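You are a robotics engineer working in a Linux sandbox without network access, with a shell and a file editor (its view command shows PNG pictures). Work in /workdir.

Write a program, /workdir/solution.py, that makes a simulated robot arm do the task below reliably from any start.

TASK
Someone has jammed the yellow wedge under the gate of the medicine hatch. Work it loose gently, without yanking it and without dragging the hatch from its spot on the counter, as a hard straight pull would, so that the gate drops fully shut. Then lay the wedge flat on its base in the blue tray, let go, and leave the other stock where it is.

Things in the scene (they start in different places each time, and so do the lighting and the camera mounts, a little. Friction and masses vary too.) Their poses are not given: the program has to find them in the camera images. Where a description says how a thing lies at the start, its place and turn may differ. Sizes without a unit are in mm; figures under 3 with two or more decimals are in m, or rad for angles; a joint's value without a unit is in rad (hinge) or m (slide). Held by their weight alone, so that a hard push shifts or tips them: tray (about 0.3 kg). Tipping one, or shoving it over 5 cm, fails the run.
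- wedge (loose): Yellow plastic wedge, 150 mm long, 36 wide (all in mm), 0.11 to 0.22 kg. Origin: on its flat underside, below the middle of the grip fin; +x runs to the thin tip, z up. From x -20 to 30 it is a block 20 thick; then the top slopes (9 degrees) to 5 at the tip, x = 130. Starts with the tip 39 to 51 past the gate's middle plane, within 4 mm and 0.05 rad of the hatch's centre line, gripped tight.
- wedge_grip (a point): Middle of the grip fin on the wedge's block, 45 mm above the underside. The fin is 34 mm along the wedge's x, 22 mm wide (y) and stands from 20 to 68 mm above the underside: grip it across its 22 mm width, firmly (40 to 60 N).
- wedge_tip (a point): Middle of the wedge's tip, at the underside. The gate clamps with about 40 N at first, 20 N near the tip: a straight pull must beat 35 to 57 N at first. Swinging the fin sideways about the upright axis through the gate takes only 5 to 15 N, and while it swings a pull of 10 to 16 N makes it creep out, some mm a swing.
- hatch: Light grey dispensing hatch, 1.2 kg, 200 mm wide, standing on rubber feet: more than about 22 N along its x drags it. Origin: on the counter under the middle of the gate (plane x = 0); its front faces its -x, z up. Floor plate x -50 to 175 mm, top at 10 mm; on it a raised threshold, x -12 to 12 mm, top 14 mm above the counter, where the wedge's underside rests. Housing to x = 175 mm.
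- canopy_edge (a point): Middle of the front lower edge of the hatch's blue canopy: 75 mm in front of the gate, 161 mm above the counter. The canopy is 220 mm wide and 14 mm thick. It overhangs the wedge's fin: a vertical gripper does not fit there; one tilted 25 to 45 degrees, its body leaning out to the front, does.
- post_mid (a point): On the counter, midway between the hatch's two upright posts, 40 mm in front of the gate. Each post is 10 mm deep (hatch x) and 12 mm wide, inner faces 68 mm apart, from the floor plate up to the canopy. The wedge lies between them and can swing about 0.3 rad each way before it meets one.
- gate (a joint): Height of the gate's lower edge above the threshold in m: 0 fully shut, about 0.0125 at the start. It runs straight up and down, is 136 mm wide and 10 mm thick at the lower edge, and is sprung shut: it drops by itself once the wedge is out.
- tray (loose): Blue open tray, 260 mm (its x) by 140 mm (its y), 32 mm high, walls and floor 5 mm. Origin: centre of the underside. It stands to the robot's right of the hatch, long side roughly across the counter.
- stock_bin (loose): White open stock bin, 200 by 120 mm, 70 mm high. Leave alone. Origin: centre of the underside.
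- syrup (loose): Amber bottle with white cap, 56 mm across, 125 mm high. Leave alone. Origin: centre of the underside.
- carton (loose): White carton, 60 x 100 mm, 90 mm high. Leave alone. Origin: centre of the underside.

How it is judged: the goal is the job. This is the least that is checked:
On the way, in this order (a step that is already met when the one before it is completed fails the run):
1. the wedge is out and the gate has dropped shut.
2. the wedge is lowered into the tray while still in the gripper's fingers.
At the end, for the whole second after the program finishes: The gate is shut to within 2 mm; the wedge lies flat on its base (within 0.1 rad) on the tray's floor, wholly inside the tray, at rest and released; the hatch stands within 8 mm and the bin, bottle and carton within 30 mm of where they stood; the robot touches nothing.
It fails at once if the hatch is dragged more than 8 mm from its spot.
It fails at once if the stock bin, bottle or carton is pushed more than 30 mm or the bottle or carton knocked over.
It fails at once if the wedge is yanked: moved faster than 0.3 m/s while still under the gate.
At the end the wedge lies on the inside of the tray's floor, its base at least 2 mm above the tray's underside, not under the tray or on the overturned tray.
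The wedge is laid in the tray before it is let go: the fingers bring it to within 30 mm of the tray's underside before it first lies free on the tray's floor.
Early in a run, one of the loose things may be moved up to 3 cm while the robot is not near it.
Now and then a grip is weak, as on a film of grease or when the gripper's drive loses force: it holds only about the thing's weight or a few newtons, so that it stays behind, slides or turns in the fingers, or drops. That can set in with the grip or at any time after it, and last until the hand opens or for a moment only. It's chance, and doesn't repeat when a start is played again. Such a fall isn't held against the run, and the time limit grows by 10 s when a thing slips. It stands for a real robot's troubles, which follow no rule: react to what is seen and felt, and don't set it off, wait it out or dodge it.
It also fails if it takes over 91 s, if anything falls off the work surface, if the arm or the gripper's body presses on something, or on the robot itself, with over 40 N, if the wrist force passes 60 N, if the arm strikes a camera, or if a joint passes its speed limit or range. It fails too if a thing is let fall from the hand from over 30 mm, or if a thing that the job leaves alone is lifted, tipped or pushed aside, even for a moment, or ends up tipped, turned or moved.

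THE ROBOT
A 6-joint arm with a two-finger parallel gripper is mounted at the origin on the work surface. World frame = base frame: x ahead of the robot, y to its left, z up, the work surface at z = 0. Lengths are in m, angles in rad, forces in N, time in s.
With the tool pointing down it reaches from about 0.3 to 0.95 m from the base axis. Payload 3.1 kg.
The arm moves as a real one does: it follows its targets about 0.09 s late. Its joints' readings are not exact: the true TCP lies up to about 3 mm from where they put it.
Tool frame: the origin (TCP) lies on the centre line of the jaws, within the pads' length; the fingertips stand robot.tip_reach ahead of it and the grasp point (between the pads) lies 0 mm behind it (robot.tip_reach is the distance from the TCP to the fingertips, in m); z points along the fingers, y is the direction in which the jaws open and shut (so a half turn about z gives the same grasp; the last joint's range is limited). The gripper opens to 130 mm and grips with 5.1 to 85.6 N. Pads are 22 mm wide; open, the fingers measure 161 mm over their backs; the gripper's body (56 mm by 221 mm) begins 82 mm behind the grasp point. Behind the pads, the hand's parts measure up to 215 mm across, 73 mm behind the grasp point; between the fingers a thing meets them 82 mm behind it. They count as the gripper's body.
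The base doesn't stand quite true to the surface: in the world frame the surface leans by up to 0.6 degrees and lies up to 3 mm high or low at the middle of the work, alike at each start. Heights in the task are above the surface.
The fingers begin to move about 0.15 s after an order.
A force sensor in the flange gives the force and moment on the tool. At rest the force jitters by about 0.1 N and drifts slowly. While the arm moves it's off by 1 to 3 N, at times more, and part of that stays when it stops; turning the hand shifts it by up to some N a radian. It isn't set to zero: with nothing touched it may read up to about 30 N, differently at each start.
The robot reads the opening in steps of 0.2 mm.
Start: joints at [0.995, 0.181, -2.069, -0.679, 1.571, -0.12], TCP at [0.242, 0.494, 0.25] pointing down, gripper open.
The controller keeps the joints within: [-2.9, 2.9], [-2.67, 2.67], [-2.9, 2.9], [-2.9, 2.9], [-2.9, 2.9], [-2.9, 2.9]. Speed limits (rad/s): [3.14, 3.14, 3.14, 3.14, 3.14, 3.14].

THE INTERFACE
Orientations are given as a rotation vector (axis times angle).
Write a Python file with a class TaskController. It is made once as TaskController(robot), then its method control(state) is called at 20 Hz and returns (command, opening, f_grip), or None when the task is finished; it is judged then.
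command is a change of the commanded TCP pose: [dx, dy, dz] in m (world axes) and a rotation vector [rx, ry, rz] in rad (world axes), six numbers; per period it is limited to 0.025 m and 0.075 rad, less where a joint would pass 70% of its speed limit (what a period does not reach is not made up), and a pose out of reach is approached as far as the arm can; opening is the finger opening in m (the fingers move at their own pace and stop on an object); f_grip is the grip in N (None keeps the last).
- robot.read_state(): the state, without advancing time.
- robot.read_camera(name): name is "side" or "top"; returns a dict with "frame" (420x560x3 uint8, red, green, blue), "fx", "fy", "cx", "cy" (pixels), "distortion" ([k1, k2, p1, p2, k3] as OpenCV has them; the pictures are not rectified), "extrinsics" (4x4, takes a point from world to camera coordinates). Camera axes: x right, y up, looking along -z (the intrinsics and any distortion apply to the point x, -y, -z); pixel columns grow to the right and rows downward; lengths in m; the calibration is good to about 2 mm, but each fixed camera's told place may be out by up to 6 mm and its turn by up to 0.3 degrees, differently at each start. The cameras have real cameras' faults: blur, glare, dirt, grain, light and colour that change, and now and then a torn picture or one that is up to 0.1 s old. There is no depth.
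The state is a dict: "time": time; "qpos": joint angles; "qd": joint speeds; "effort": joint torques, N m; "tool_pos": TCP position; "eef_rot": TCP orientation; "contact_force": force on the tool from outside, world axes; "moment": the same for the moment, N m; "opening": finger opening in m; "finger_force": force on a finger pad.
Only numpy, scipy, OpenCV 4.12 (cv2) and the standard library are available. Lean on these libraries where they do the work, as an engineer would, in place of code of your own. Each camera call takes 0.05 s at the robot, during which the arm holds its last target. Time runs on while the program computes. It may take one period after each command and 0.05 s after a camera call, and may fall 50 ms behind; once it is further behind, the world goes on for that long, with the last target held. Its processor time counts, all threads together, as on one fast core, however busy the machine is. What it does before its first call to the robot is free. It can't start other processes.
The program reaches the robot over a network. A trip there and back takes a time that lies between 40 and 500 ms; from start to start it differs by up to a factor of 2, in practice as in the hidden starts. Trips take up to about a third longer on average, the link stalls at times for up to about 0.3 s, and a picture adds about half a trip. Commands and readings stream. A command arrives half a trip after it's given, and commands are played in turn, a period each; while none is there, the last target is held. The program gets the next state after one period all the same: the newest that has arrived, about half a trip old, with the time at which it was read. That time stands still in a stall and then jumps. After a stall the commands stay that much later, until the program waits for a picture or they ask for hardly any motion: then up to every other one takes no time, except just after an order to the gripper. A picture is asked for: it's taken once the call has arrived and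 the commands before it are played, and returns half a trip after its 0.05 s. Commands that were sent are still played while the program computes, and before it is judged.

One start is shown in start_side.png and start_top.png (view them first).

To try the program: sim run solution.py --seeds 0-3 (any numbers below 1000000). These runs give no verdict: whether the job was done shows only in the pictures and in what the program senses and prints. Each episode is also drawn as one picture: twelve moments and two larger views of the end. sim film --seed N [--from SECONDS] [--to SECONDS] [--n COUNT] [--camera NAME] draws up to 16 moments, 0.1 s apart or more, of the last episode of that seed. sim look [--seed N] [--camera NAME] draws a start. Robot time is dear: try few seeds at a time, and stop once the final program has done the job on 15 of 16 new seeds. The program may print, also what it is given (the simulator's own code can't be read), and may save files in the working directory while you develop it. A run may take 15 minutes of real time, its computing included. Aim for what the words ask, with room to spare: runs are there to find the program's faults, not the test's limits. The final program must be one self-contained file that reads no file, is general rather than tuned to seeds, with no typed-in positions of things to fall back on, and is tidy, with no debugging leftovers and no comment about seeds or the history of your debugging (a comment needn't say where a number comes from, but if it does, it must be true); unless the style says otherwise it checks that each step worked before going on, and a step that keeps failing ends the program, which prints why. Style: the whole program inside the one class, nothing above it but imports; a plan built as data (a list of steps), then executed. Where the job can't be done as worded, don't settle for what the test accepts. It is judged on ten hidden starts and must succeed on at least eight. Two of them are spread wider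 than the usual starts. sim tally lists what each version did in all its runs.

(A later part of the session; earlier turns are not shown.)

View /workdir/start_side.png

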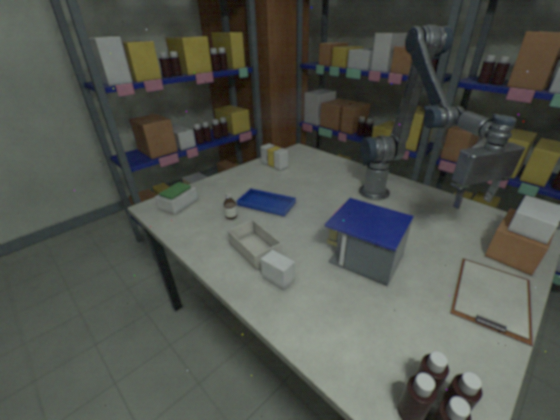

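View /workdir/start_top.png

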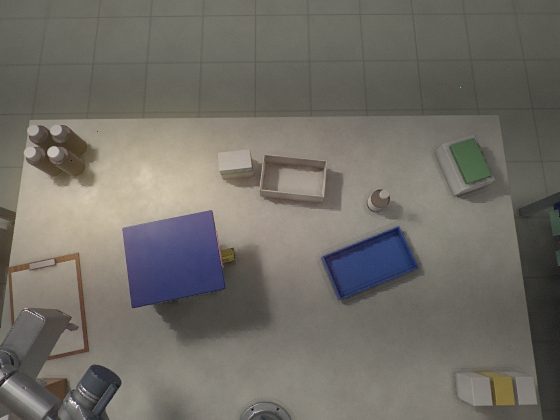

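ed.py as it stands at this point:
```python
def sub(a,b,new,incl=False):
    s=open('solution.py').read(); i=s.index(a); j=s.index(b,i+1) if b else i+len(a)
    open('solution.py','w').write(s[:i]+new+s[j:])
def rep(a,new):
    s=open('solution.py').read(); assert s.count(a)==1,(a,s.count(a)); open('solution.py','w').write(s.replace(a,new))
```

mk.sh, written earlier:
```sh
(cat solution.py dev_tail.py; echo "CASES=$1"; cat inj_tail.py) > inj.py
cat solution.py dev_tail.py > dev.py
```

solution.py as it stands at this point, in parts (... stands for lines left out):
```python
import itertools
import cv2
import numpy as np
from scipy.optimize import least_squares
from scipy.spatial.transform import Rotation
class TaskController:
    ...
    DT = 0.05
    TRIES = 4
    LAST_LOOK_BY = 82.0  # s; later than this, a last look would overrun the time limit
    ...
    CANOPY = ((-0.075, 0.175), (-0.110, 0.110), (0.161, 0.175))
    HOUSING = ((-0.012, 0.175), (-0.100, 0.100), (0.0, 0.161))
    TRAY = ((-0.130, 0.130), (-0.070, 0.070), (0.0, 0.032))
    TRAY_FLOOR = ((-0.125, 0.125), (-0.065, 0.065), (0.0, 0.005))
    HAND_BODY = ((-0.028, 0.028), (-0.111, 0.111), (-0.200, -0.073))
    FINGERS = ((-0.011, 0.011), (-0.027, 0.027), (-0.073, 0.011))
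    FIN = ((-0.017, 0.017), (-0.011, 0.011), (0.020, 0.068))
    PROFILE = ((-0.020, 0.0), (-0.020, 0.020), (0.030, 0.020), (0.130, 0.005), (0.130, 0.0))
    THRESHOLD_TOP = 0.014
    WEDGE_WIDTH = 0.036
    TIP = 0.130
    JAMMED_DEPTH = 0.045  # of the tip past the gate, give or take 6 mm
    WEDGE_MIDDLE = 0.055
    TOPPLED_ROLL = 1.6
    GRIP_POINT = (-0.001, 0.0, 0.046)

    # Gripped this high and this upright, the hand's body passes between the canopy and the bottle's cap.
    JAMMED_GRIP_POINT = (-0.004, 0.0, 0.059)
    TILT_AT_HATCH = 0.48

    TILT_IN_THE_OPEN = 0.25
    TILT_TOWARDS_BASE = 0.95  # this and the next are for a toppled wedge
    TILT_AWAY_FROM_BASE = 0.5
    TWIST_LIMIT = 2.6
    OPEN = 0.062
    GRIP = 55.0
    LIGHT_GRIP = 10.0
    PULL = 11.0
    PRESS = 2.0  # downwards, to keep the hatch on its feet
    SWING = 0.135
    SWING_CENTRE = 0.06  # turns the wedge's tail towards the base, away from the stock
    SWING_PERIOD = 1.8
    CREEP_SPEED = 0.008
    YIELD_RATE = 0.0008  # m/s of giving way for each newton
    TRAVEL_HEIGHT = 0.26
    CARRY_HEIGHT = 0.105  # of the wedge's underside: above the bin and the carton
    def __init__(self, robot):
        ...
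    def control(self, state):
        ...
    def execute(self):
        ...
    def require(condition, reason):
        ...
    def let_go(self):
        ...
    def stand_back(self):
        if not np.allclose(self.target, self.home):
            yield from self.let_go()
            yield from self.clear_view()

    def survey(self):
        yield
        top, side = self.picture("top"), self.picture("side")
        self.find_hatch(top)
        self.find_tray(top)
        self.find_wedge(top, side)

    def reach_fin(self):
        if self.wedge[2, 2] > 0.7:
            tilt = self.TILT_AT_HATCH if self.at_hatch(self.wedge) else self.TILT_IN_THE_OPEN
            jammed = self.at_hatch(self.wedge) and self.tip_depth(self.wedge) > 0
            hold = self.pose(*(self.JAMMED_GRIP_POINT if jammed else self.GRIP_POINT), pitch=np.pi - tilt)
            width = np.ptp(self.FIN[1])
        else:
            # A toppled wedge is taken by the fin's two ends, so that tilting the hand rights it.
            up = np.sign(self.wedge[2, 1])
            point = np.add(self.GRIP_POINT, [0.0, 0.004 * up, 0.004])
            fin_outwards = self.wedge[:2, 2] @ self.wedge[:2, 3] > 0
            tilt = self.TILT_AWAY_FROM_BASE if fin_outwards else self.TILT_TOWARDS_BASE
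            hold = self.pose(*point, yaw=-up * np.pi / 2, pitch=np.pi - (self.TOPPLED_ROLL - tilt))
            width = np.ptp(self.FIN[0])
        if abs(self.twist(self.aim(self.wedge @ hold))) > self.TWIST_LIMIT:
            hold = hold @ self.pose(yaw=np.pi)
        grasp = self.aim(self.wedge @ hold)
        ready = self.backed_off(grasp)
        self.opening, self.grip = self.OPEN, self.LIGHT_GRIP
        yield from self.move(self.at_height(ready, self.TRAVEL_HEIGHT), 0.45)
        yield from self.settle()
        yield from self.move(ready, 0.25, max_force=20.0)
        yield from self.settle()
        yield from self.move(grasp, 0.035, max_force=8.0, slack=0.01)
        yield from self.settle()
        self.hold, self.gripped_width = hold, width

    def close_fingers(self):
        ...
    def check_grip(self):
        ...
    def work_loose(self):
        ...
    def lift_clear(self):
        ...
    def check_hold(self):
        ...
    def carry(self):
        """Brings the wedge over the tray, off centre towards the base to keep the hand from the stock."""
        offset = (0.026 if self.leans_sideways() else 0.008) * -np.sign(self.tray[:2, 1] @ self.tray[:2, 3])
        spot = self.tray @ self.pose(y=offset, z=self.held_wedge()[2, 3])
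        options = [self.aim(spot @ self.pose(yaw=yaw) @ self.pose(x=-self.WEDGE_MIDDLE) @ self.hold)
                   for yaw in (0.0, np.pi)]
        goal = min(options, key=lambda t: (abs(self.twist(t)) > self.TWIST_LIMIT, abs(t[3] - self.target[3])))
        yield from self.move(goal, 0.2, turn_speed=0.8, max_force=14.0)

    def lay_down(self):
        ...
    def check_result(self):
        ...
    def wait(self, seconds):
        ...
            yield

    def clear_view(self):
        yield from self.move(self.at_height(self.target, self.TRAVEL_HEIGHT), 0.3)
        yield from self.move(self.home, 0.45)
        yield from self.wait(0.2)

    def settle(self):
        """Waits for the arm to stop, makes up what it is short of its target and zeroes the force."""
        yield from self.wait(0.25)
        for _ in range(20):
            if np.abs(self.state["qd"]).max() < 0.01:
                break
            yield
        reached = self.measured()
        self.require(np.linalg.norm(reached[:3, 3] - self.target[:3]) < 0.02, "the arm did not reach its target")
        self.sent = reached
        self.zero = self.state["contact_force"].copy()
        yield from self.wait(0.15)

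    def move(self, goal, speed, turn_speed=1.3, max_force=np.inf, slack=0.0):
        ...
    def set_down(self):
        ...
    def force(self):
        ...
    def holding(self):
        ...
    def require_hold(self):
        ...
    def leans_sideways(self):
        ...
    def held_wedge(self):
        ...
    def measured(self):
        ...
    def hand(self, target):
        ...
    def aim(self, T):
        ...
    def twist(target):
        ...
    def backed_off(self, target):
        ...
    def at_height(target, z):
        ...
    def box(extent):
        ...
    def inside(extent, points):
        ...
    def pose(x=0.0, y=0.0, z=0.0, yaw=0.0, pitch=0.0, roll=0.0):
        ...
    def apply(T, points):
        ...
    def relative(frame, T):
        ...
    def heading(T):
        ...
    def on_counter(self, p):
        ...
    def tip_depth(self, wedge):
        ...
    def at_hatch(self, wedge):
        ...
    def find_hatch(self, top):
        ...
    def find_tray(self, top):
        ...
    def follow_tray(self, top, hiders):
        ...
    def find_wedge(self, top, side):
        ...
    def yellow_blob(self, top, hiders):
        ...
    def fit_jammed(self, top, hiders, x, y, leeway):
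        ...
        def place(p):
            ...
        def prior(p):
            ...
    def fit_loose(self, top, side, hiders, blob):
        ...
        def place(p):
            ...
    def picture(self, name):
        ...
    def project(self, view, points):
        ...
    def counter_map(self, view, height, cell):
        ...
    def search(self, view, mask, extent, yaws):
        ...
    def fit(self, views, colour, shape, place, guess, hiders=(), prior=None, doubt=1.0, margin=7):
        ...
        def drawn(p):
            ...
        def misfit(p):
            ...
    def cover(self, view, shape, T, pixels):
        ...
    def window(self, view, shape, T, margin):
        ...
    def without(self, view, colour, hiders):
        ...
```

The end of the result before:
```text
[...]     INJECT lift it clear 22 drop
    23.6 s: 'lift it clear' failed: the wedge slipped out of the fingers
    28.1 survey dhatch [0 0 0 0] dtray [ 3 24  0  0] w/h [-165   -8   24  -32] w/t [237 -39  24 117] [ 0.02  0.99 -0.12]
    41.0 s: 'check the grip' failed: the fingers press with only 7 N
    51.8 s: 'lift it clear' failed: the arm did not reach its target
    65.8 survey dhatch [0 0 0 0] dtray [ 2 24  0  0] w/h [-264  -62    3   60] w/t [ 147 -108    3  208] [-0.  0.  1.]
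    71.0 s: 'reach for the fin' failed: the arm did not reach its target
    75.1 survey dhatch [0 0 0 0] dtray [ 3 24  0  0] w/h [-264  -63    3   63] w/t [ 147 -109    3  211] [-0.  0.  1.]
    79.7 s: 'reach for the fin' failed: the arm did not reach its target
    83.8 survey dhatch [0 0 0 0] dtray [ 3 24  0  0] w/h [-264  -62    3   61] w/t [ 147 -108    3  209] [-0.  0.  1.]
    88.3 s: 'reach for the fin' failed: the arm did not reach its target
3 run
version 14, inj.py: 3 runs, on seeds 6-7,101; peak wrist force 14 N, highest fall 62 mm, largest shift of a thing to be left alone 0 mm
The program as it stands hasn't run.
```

```bash
cd /workdir; ls data/r_*; python3 - <<'E'
import pickle,numpy as np
from solution import TaskController as C
from scipy.spatial.transform import Rotation as R
np.set_printoptions(precision=2,suppress=True,linewidth=170)
import glob
for f in ('data/r_0.449.pkl',):
  d=pickle.load(open(f,'rb'));c=C(None)
  for l in d['log'][::12]:
    if 30<l['time']<72: print('%.1f'%l['time'],l['tag'][:10],l['tool_pos'],c.aim(l['cmd']),'err %.3f %.2f'%(np.linalg.norm(l['tool_pos']-l['cmd'][:3,3]),(R.from_rotvec(l['eef_rot']).inv()*R.from_matrix(l['cmd'][:3,:3])).magnitude()),l['qpos'])
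E
```

```text
data/r_0.449.pkl
data/r_0.482.pkl
data/r_0.502.pkl
30.2 stand back [0.24 0.48 0.25] [0.24 0.49 0.25 4.25 0.01] err 0.016 0.06 [ 0.97  0.16 -2.09 -0.66  1.57 -0.08]
32.8 reach for  [0.24 0.49 0.25] [0.26 0.46 0.25 4.2  0.03] err 0.028 0.05 [ 0.99  0.18 -2.07 -0.67  1.57 -0.12]
33.4 reach for  [0.32 0.36 0.25] [0.36 0.29 0.25 3.86 0.2 ] err 0.079 0.15 [ 0.72  0.08 -2.11 -0.48  1.55 -0.14]
34.0 reach for  [0.45 0.14 0.26] [0.49 0.07 0.26 3.42 0.43] err 0.084 0.16 [ 0.2   0.13 -1.94 -0.16  1.49 -0.21]
34.6 reach for  [ 0.56 -0.05  0.26] [ 0.58 -0.09  0.26  3.13  0.58] err 0.039 0.07 [-0.17  0.41 -1.51  0.19  1.46 -0.19]
35.2 reach for  [ 0.59 -0.1   0.26] [ 0.59 -0.1   0.26  3.1   0.59] err 0.001 0.00 [-0.24  0.5  -1.34  0.31  1.46 -0.16]
35.8 reach for  [ 0.59 -0.1   0.22] [ 0.59 -0.1   0.17  3.1   0.59] err 0.046 0.00 [-0.23  0.53 -1.41  0.2   1.46 -0.16]
36.4 reach for  [ 0.59 -0.1   0.09] [ 0.59 -0.1   0.07  3.1   0.59] err 0.015 0.00 [-0.23  0.68 -1.58 -0.1   1.46 -0.16]
37.0 reach for  [ 0.59 -0.1   0.07] [ 0.59 -0.1   0.07  3.1   0.59] err 0.001 0.00 [-0.23  0.7  -1.6  -0.14  1.46 -0.16]
37.6 reach for  [ 0.58 -0.1   0.07] [ 0.58 -0.1   0.06  3.1   0.59] err 0.005 0.00 [-0.24  0.7  -1.62 -0.16  1.46 -0.16]
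38.2 reach for  [ 0.57 -0.1   0.05] [ 0.57 -0.1   0.05  3.1   0.59] err 0.006 0.00 [-0.24  0.7  -1.66 -0.21  1.46 -0.17]
38.8 reach for  [ 0.56 -0.1   0.03] [ 0.56 -0.1   0.03  3.1   0.59] err 0.005 0.00 [-0.24  0.71 -1.71 -0.27  1.46 -0.17]
39.4 reach for  [ 0.55 -0.1   0.02] [ 0.55 -0.1   0.02  3.1   0.59] err 0.002 0.00 [-0.24  0.72 -1.74 -0.32  1.46 -0.17]
40.0 reach for  [ 0.55 -0.1   0.02] [ 0.55 -0.1   0.02  3.1   0.59] err 0.001 0.00 [-0.24  0.73 -1.75 -0.33  1.46 -0.17]
40.6 close the  [ 0.55 -0.1   0.02] [ 0.55 -0.1   0.02  3.1   0.59] err 0.001 0.00 [-0.24  0.73 -1.75 -0.33  1.46 -0.17]
41.2 close the  [ 0.55 -0.1   0.02] [ 0.55 -0.1   0.02  3.1   0.59] err 0.000 0.00 [-0.24  0.73 -1.75 -0.33  1.46 -0.17]
41.8 close the  [ 0.55 -0.1   0.02] [ 0.55 -0.1   0.02  3.1   0.59] err 0.000 0.00 [-0.24  0.73 -1.75 -0.33  1.46 -0.17]
42.4 close the  [ 0.55 -0.1   0.02] [ 0.55 -0.1   0.02  3.1   0.59] err 0.000 0.00 [-0.24  0.73 -1.75 -0.33  1.46 -0.17]
43.0 lift it cl [ 0.55 -0.1   0.02] [ 0.55 -0.1   0.02  3.1   0.59] err 0.005 0.00 [-0.24  0.73 -1.75 -0.33  1.46 -0.17]
43.6 lift it cl [ 0.55 -0.12  0.02] [ 0.55 -0.12  0.03  3.1   0.59] err 0.006 0.00 [-0.27  0.72 -1.73 -0.31  1.44 -0.19]
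44.2 lift it cl [ 0.55 -0.12  0.03] [ 0.54 -0.12  0.05  3.1   0.59] err 0.017 0.00 [-0.28  0.71 -1.73 -0.3   1.44 -0.2 ]
44.8 lift it cl [ 0.54 -0.12  0.06] [ 0.53 -0.12  0.09  3.1   0.59] err 0.027 0.00 [-0.29  0.64 -1.76 -0.25  1.44 -0.21]
45.4 lift it cl [ 0.52 -0.12  0.11] [ 0.51 -0.12  0.13  3.1   0.59] err 0.025 0.00 [-0.29  0.54 -1.78 -0.18  1.43 -0.21]
46.0 lift it cl [ 0.5  -0.12  0.14] [ 0.5  -0.12  0.15  3.1   0.59] err 0.012 0.00 [-0.3   0.47 -1.78 -0.11  1.43 -0.22]
46.6 lift it cl [ 0.5  -0.12  0.15] [ 0.5  -0.12  0.16  3.1   0.5 ] err 0.001 0.08 [-0.3   0.44 -1.79 -0.1   1.43 -0.22]
47.2 lift it cl [ 0.5  -0.12  0.15] [ 0.5  -0.12  0.16  3.1   0.16] err 0.000 0.19 [-0.32  0.35 -2.   -0.44  1.47 -0.27]
47.8 lift it cl [ 0.5  -0.12  0.16] [ 0.5  -0.12  0.15  3.1  -0.3 ] err 0.002 0.24 [-0.37  0.31 -2.34 -1.14  1.58 -0.33]
48.4 lift it cl [ 0.5  -0.12  0.16] [ 0.5  -0.12  0.15  3.1  -0.74] err 0.002 0.21 [-0.46  0.66 -2.66 -2.24  1.77 -0.38]
49.0 lift it cl [ 0.52 -0.13  0.17] [ 0.5  -0.12  0.15  3.1  -1.04] err 0.033 0.16 [-0.54  1.02 -2.63 -2.9   1.95 -0.34]
49.6 lift it cl [ 0.56 -0.15  0.2 ] [ 0.5  -0.12  0.15  3.1  -1.1 ] err 0.077 0.08 [-0.57  1.02 -2.5  -2.9   2.04 -0.3 ]
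50.2 stand back [ 0.56 -0.15  0.2 ] [ 0.5  -0.12  0.15  3.1  -1.1 ] err 0.081 0.08 [-0.57  1.02 -2.5  -2.9   2.04 -0.3 ]
50.8 stand back [ 0.56 -0.15  0.18] [ 0.5  -0.12  0.12  3.1  -1.1 ] err 0.090 0.09 [-0.57  1.06 -2.46 -2.9   2.04 -0.3 ]
51.4 stand back [ 0.57 -0.16  0.16] [ 0.5  -0.12  0.1   3.1  -1.1 ] err 0.097 0.09 [-0.57  1.11 -2.43 -2.9   2.04 -0.3 ]
52.0 stand back [ 0.57 -0.16  0.14] [ 0.5  -0.12  0.09  3.1  -1.1 ] err 0.100 0.10 [-0.56  1.14 -2.4  -2.9   2.04 -0.31]
52.6 stand back [ 0.58 -0.16  0.14] [ 0.5  -0.12  0.08  3.1  -1.1 ] err 0.102 0.10 [-0.56  1.15 -2.39 -2.9   2.04 -0.31]
53.2 stand back [ 0.58 -0.16  0.13] [ 0.5  -0.12  0.07  3.1  -1.1 ] err 0.105 0.10 [-0.56  1.17 -2.38 -2.9   2.04 -0.31]
53.8 stand back [ 0.58 -0.16  0.12] [ 0.5  -0.12  0.07  3.1  -1.1 ] err 0.107 0.11 [-0.56  1.19 -2.36 -2.9   2.04 -0.31]
54.4 stand back [ 0.58 -0.16  0.12] [ 0.5  -0.12  0.06  3.1  -1.1 ] err 0.108 0.11 [-0.56  1.2  -2.35 -2.9   2.04 -0.31]
55.0 stand back [ 0.58 -0.16  0.11] [ 0.5  -0.12  0.06  3.1  -1.1 ] err 0.109 0.11 [-0.56  1.21 -2.35 -2.9   2.04 -0.31]
55.6 stand back [ 0.58 -0.16  0.11] [ 0.5  -0.12  0.05  3.1  -1.1 ] err 0.110 0.11 [-0.56  1.21 -2.34 -2.9   2.04 -0.31]
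56.2 stand back [ 0.58 -0.17  0.11] [ 0.5  -0.12  0.05  3.1  -1.1 ] err 0.110 0.11 [-0.56  1.22 -2.33 -2.9   2.04 -0.31]
56.8 stand back [ 0.58 -0.17  0.1 ] [ 0.5  -0.12  0.05  3.1  -1.1 ] err 0.111 0.11 [-0.56  1.23 -2.33 -2.9   2.04 -0.31]
57.4 stand back [ 0.58 -0.17  0.1 ] [ 0.5  -0.12  0.04  3.1  -1.1 ] err 0.112 0.11 [-0.56  1.23 -2.32 -2.9   2.04 -0.31]
58.0 stand back [ 0.59 -0.17  0.1 ] [ 0.5  -0.12  0.04  3.1  -1.1 ] err 0.113 0.11 [-0.56  1.24 -2.32 -2.9   2.04 -0.31]
58.6 stand back [ 0.59 -0.17  0.09] [ 0.5  -0.12  0.04  3.1  -1.1 ] err 0.114 0.11 [-0.56  1.25 -2.31 -2.9   2.05 -0.31]
59.2 stand back [ 0.59 -0.17  0.09] [ 0.5  -0.12  0.03  3.1  -1.1 ] err 0.114 0.11 [-0.56  1.25 -2.31 -2.9   2.05 -0.31]
59.8 stand back [ 0.58 -0.17  0.09] [ 0.48 -0.12  0.05  3.1  -1.1 ] err 0.125 0.12 [-0.57  1.25 -2.32 -2.9   2.05 -0.32]
60.4 stand back [ 0.55 -0.18  0.13] [ 0.44 -0.12  0.07  3.1  -1.1 ] err 0.138 0.14 [-0.64  1.16 -2.45 -2.9   2.11 -0.38]
61.0 stand back [ 0.55 -0.18  0.23] [ 0.44 -0.12  0.22  3.1  -1.1 ] err 0.122 0.15 [-0.64  0.83 -2.54 -2.64  2.11 -0.38]
61.6 stand back [ 0.55 -0.17  0.32] [ 0.43 -0.09  0.26  3.16 -1.04] err 0.159 0.09 [-0.64  0.46 -2.52 -2.25  2.11 -0.39]
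62.2 stand back [ 0.5  -0.02  0.32] [ 0.37  0.11  0.26  3.54 -0.68] err 0.202 0.12 [-0.39  0.07 -2.58 -1.64  2.01 -0.53]
62.8 stand back [0.42 0.22 0.32] [ 0.29  0.36  0.25  4.   -0.24] err 0.203 0.15 [ 0.26 -0.12 -2.31 -0.82  1.73 -0.44]
63.4 stand back [0.35 0.41 0.31] [0.24 0.49 0.25 4.25 0.  ] err 0.152 0.12 [ 0.72  0.11 -1.88 -0.31  1.6  -0.35]
65.9 reach for  [0.35 0.43 0.31] [0.25 0.47 0.25 4.19 0.01] err 0.128 0.15 [ 0.77  0.16 -1.8  -0.24  1.57 -0.34]
66.5 reach for  [0.39 0.34 0.31] [0.31 0.36 0.25 3.72 0.05] err 0.108 0.22 [ 0.58  0.1  -1.85 -0.21  1.6  -0.18]
67.1 reach for  [0.47 0.18 0.32] [0.4  0.18 0.25 3.   0.12] err 0.100 0.26 [ 0.2   0.08 -1.85 -0.14  1.64  0.09]
67.7 reach for  [ 0.57 -0.01  0.32] [ 0.49 -0.    0.26  2.25  0.19] err 0.100 0.25 [-0.2   0.21 -1.68 -0.08  1.74  0.44]
68.3 reach for  [ 0.65 -0.17  0.32] [ 0.56 -0.14  0.26  1.7   0.24] err 0.110 0.18 [-0.46  0.39 -1.46 -0.07  1.86  0.83]
68.9 reach for  [ 0.68 -0.23  0.33] [ 0.58 -0.18  0.26  1.55  0.25] err 0.131 0.14 [-0.53  0.47 -1.36 -0.1   1.92  1.01]
69.5 stand back [ 0.69 -0.24  0.33] [ 0.58 -0.18  0.26  1.55  0.25] err 0.139 0.14 [-0.54  0.48 -1.35 -0.11  1.93  1.04]
70.1 stand back [ 0.69 -0.24  0.33] [ 0.58 -0.18  0.26  1.55  0.25] err 0.139 0.14 [-0.54  0.48 -1.35 -0.11  1.93  1.04]
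70.7 stand back [ 0.68 -0.23  0.32] [ 0.56 -0.13  0.26  1.73  0.23] err 0.168 0.20 [-0.52  0.46 -1.36 -0.1   1.92  0.99]
71.3 stand back [ 0.62 -0.11  0.32] [0.48 0.01 0.26 2.31 0.18] err 0.196 0.30 [-0.38  0.33 -1.54 -0.07  1.83  0.68]
71.9 stand back [0.53 0.06 0.32] [0.39 0.2  0.25 3.06 0.11] err 0.208 0.34 [-0.06  0.15 -1.75 -0.09  1.71  0.3 ]
```

```bash
cd /workdir; python3 - <<'E'
from ed import *
rep("    TILT_TOWARDS_BASE = 0.95  # this and the next are for a toppled wedge\n    TILT_AWAY_FROM_BASE = 0.5\n","")
sub("            fin_outwards =","            hold = self.pose(*point",'''            # The turn is shared between the two leans; near the base the wrist has little room inwards.
            radius = min(np.linalg.norm(self.wedge[:2, 3]), np.linalg.norm(self.tray[:2, 3]) + 0.04)
            inwards = np.interp(radius, [0.47, 0.72], [0.58, 1.05])
            fin_outwards = self.wedge[:2, 2] @ self.wedge[:2, 3] > 0
            tilt = self.TOPPLED_ROLL - inwards if fin_outwards else inwards
''')
sub("    def settle","    def move",'''    def come_to_rest(self):
        """Waits for the arm to stop and takes where it stands as its target."""
        yield from self.wait(0.25)
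        for _ in range(20):
            if np.abs(self.state["qd"]).max() < 0.01:
                break
            yield
        self.sent = self.measured()
        self.target = self.aim(self.sent)

    def settle(self):
        """Makes up what the arm is short of its target, and zeroes the force."""
        goal = self.target.copy()
        yield from self.come_to_rest()
        if np.linalg.norm(goal[:3] - self.target[:3]) > 0.008:
            yield from self.move(goal, 0.1)
            yield from self.come_to_rest()
        self.require(np.linalg.norm(goal[:3] - self.target[:3]) < 0.02, "the arm did not reach its target")
        self.target, self.zero = goal, self.state["contact_force"].copy()
        yield from self.wait(0.15)

''')
rep('''        if not np.allclose(self.target, self.home):
''','''        if not np.allclose(self.target, self.home):
            yield from self.come_to_rest()
''')
E
rm data/r_*;  sh mk.sh "{449:('lift it clear',40,'drop'),482:('lift it clear',22,'drop'),552:('lift it clear',12,'drop')}"; sim run inj.py --seeds 6,101,2 | grep -v 'drawn\|printed\|close the\|work the'; sim tally | tail -2
```

```text
seed 6: stopped at 37.65 s: the force at the wrist passed 60 N (37.65 s, 1.57 s of it while the program computed)
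  peaks (forces smoothed over 0.04 s; joint_speed as a share of its limit): {'wrist_N': 61.3, 'joint_speed': 0.4}
    ID 0.449 hatch [ 449   88    0 1629] tray [ 421 -319    0 1310]
    0.0 survey dhatch [0 0 0 0] dtray [0 0 0 0] w/h [-84   0  14   0] w/t [320  52  14 319] [0. 0. 1.]
    INJECT lift it clear 40 drop
    26.1 s: 'check the hold and the tray' failed: the fingers press with only 0 N
    30.8 survey dhatch [0 0 0 0] dtray [  4 -24   0   0] w/h [-186  -42   21  -32] w/t [233   3  21 287] [-0.01  0.99 -0.12]
    37.6 s: 'reach for the fin' failed: the hand met something
seed 101: stopped at 35.22 s: the force at the wrist passed 60 N (35.22 s, 1.65 s of it while the program computed)
  peaks (forces smoothed over 0.04 s; joint_speed as a share of its limit): {'wrist_N': 60.28, 'joint_speed': 0.41}
    ID 0.482 hatch [ 482  127    0 1755] tray [ 513 -273    0 1607]
    0.0 survey dhatch [0 0 0 0] dtray [0 0 0 0] w/h [-82   1  14  -7] w/t [320   6  14 141] [0. 0. 1.]
    INJECT lift it clear 22 drop
    24.2 s: 'lift it clear' failed: the wedge slipped out of the fingers
    28.9 survey dhatch [0 0 0 0] dtray [ 2 24  0  0] w/h [-171   -1   24  -19] w/t [230 -34  24 130] [ 0.02  0.99 -0.13]
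seed 2: ran (63.43 s, 2.08 s of it while the program computed)
  peaks (forces smoothed over 0.04 s; joint_speed as a share of its limit): {'wrist_N': 10.73, 'joint_speed': 0.36}
    ID 0.552 hatch [ 552  140    0 1454] tray [ 497 -246    0 1581]
    0.0 survey dhatch [0 0 0 0] dtray [0 0 0 0] w/h [-83  -3  14  21] w/t [ 302  -51   14 -106] [0. 0. 1.]
    INJECT lift it clear 12 drop
    23.3 s: 'lift it clear' failed: the wedge slipped out of the fingers
    29.1 survey dhatch [0 0 0 0] dtray [ 10 -15   0   0] w/h [-155   -8    3  107] w/t [221 -32   3 -20] [ 0.   -0.02  1.  ]
    45.5 dtray [ 11 -16   0  -2] hold (array([131.1,  -1.5,   0. ]), 0.95)
    47.8 dtray [ 12 -15   0   0] hold (array([127.7,  -0.4,  -0. ]), 0.91)
    54.6 lay it down [-55   8   8   0]
    The wedge lies 45 mm from the nearest wall; the hatch moved 0.1 mm.
    56.1 check the result dhatch [0 0 0 0] dtray [ 10 -15   0   0] w/h [-429  -10    3  131] w/t [-52   1   3   4] [ 0.   -0.03  1.  ]
    60.3 s: done.
3 run
version 15, inj.py: 3 runs, on seeds 2,6,101; peak wrist force 61 N, highest fall 62 mm, largest shift of a thing to be left alone 0 mm
The program as it stands hasn't run.
```

```bash
cd /workdir; sim film --seed 6 --from 35.5 --to 37.6 --n 4 --camera side; sim film --seed 101 --from 33 --to 35.2 --n 4 --camera top; ls -t pics/film_*_6.png pics/film_*_101.png | head -2 | xargs python3 -c "
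import sys,cv2,numpy as np
cv2.imwrite('o.png',np.vstack([cv2.imread(f)[675:] for f in sys.argv[1:]]))"
```

View /workdir/o.png

```text
picture: /workdir/pics/part_4_6.png
picture: /workdir/pics/part_5_101.png
```

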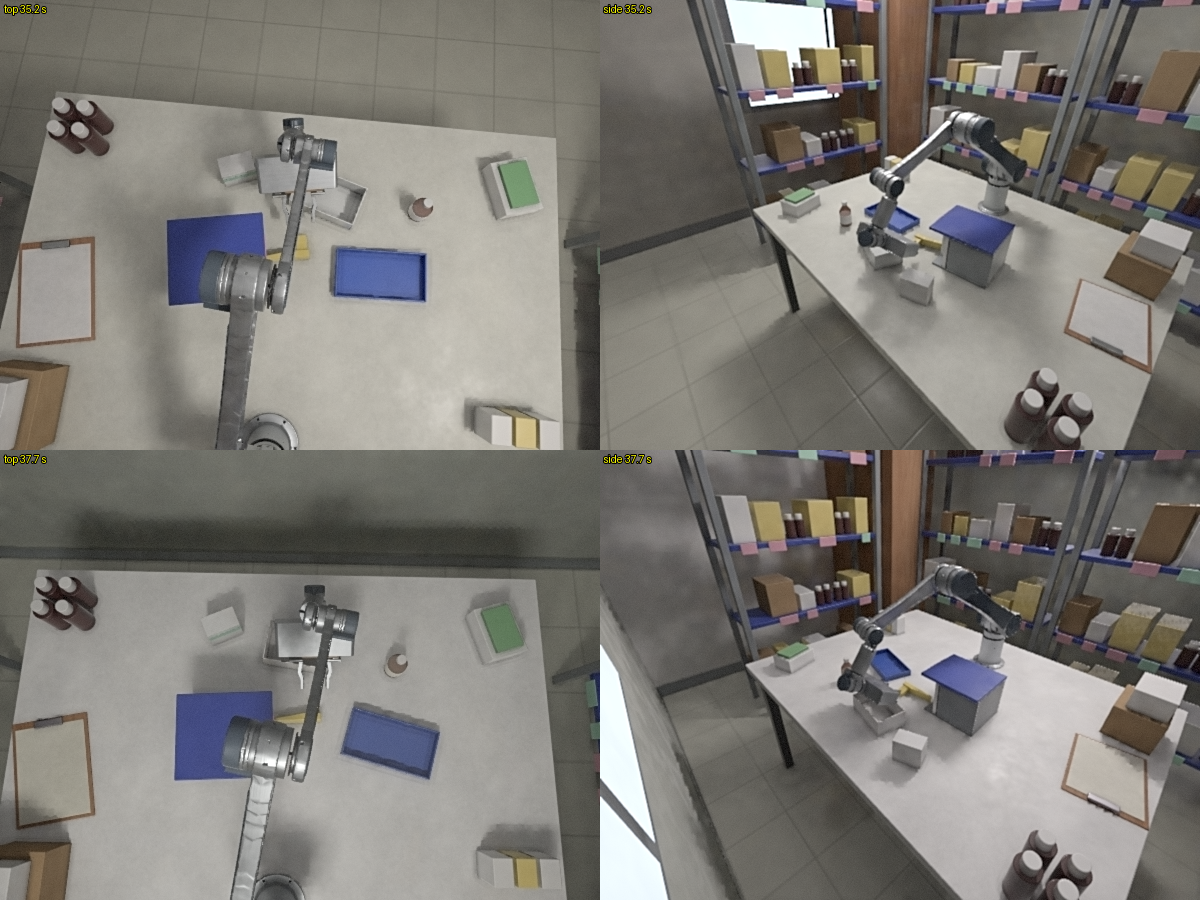

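```bash
cd /workdir; python3 - <<'E'
from ed import *
rep("    TILT_IN_THE_OPEN = 0.25\n","    TILT_IN_THE_OPEN = 0.25\n    TILT_IF_TOPPLED = 0.6\n")
sub("    def reach_fin","        ready = self",'''    def reach_fin(self):
        if self.wedge[2, 2] > 0.7:
            tilt = self.TILT_AT_HATCH if self.at_hatch(self.wedge) else self.TILT_IN_THE_OPEN
            jammed = self.at_hatch(self.wedge) and self.tip_depth(self.wedge) > 0
            hold = self.pose(*(self.JAMMED_GRIP_POINT if jammed else self.GRIP_POINT), pitch=np.pi - tilt)
            hand, width = self.wedge @ hold, np.ptp(self.FIN[1])
        else:
            # A toppled wedge is taken by the fin's two ends. Leaning the hand over as far
            # the other way brings it near enough to upright to settle on its base.
            up = np.sign(self.wedge[2, 1])
            point = np.add(self.GRIP_POINT, [0.0, 0.004 * up, 0.004])
            hold = self.pose(*point, yaw=-up * np.pi / 2, pitch=np.pi - self.TILT_IF_TOPPLED)
            hand = self.wedge @ hold @ self.pose(pitch=2 * self.TILT_IF_TOPPLED - self.TOPPLED_ROLL)
            width = np.ptp(self.FIN[0])
        if abs(self.twist(self.aim(hand))) > self.TWIST_LIMIT:
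            hand, hold = hand @ self.pose(yaw=np.pi), hold @ self.pose(yaw=np.pi)
        grasp = self.aim(hand)
''')
sub("        offset = (0.026","        goal = min",'''        offset = 0.008 * -np.sign(self.tray[:2, 1] @ self.tray[:2, 3])
        spot = self.tray @ self.pose(y=offset, z=self.held_wedge()[2, 3])
        # A wedge that is not fully righted settles to one side of the fingers.
        aside = 0.02 * np.sign(self.hold[1, 2]) if self.leans_sideways() else 0.0
        options = [self.aim(spot @ self.pose(yaw=yaw) @ self.pose(-self.WEDGE_MIDDLE, aside) @ self.hold)
                   for yaw in (0.0, np.pi)]
''')
E
python3 - <<'E'
from solution import TaskController as C
import numpy as np
c=C(None)
for roll in(1.6,-1.6):
    W=c.pose(.5,0,.02,1.57,0,roll); up=np.sign(W[2,1]); hold=c.pose(0,0,.05,yaw=-up*np.pi/2,pitch=np.pi-.6)
    H=W@hold@c.pose(pitch=1.2-1.6); print(c.aim(H).round(2), W[:3,2].round(1))
    H2=c.pose(.5,0,0,1.57)@hold; T=H2@np.linalg.inv(H)@W; print(c.aim(H2).round(2),'true wedge',T[:3,3].round(3),T[:3,2].round(2),'aside world',(c.pose(yaw=1.57)[:3,1]*.02*np.sign(hold[1,2])).round(3))
E
sh mk.sh "{449:('lift it clear',40,'drop'),482:('lift it clear',22,'drop'),463:('carry it to the tray',.084,'wall')}"; sim run inj.py --seeds 6,101,10 | grep -v 'drawn\|printed\|close the\|work the'; sim tally | tail -2
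```

```text
[ 0.55 -0.    0.02  6.28 -0.6 ] [ 1. -0. -0.]
[0.5  0.   0.05 6.28 0.6 ] true wedge [0.481 0.    0.004] [ 0.39 -0.    0.92] aside world [ 0.02 -0.   -0.  ]
[ 0.45  0.    0.02  3.14 -0.6 ] [-1.  0. -0.]
[0.5  0.   0.05 3.14 0.6 ] true wedge [ 0.519 -0.     0.004] [-0.39  0.    0.92] aside world [-0.02  0.    0.  ]
seed 6: ran (72.63 s, 2.21 s of it while the program computed)
  peaks (forces smoothed over 0.04 s; joint_speed as a share of its limit): {'wrist_N': 11.19, 'joint_speed': 0.4}
    ID 0.449 hatch [ 449   88    0 1629] tray [ 421 -319    0 1310]
    0.0 survey dhatch [0 0 0 0] dtray [0 0 0 0] w/h [-84   0  14   0] w/t [320  52  14 319] [0. 0. 1.]
    12.4 s: 'check the grip' failed: the fingers press with only 10 N
    16.4 s: 'check the grip' failed: the fingers press with only 31 N
    INJECT lift it clear 40 drop
    33.9 s: 'check the hold and the tray' failed: the fingers press with only 0 N
    38.6 survey dhatch [0 0 0 0] dtray [  4 -24   0   0] w/h [-187  -12    2  129] w/t [223  32   2 448] [-0.    0.02  1.  ]
    54.1 dtray [  3 -24   0  -8] hold (array([129.6,   2.1,   0. ]), 0.96)
    56.6 dtray [  4 -24   0   0] hold (array([127.2,   0.8,  -0. ]), 0.91)
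    63.5 lay it down [-55   8   9   0]
    The wedge lies 37 mm from the nearest wall; the hatch moved 0.0 mm.
    65.0 check the result dhatch [0 0 0 0] dtray [  4 -24   0   1] w/h [-458   54    9 -326] w/t [-56   9   9  -7] [-0.03 -0.06  1.  ]
    69.5 s: done.
seed 101: ran (64.25 s, 2.53 s of it while the program computed)
  peaks (forces smoothed over 0.04 s; joint_speed as a share of its limit): {'wrist_N': 16.21, 'joint_speed': 0.49}
    ID 0.482 hatch [ 482  127    0 1755] tray [ 513 -273    0 1607]
    0.0 survey dhatch [0 0 0 0] dtray [0 0 0 0] w/h [-82   1  14  -7] w/t [320   6  14 141] [0. 0. 1.]
    INJECT lift it clear 22 drop
    24.1 s: 'lift it clear' failed: the wedge slipped out of the fingers
    28.9 survey dhatch [0 0 0 0] dtray [ 3 24  0  0] w/h [-170   -2   24  -18] w/t [231 -35  24 131] [ 0.02  0.99 -0.13]
    47.8 dtray [ 1 24  0  0] hold (array([125.7,  25.2,   0. ]), 0.62)
    50.3 dtray [ 2 24  0  4] hold (array([126.3,  22. ,   0. ]), 0.7)
    55.7 lay it down [-55 -12  21   0]
    The wedge lies 40 mm from the nearest wall; the hatch moved 0.0 mm.
    57.3 check the result dhatch [0 0 0 0] dtray [ 3 24  0  0] w/h [-450   74    8  -87] w/t [-58  -1   8  62] [-0.02 -0.07  1.  ]
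    61.1 s: done.
seed 10: ran (71.38 s, 2.22 s of it while the program computed)
  peaks (forces smoothed over 0.04 s; joint_speed as a share of its limit): {'wrist_N': 12.69, 'joint_speed': 0.6}
    ID 0.463 hatch [ 463   30    0 1485] tray [ 540 -297    0 1672]
    0.0 survey dhatch [0 0 0 0] dtray [0 0 0 0] w/h [-88   0  14  -2] w/t [ 247   61   14 -188] [0. 0. 1.]
    12.7 s: 'check the grip' failed: the fingers press with only 6 N
    27.9 dtray [-20  -5   0  -9] hold (array([128.4,  -0.2,   0. ]), 0.95)
    INJECT carry it to the tray 0.084 wall
    31.4 s: 'carry it to the tray' failed: dropped
    37.1 survey dhatch [0 0 0 0] dtray [-20  -5   0   0] w/h [-418   -9   23  -56] w/t [ -59  117   23 -242] [ 0.04 -1.   -0.02]
    55.6 dtray [-20  -6   0  14] hold (array([127.8, -16.6,   0. ]), 0.91)
    57.1 dtray [-21  -4   0 -13] hold (array([125.9, -17.8,   0. ]), 0.76)
    62.9 lay it down [-55  28  16   0]
    The wedge lies 39 mm from the nearest wall; the hatch moved 0.1 mm.
    64.5 check the result dhatch [0 0 0 0] dtray [-21  -5   0   0] w/h [-394 -126   10  259] w/t [-57  -2  10  72] [-0.03 -0.06  1.  ]
    68.6 s: done.
3 run
version 16, inj.py: 3 runs, on seeds 6,10,101; peak wrist force 16 N, highest fall 63 mm, largest shift of a thing to be left alone 9 mm
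The program as it stands hasn't run.
```

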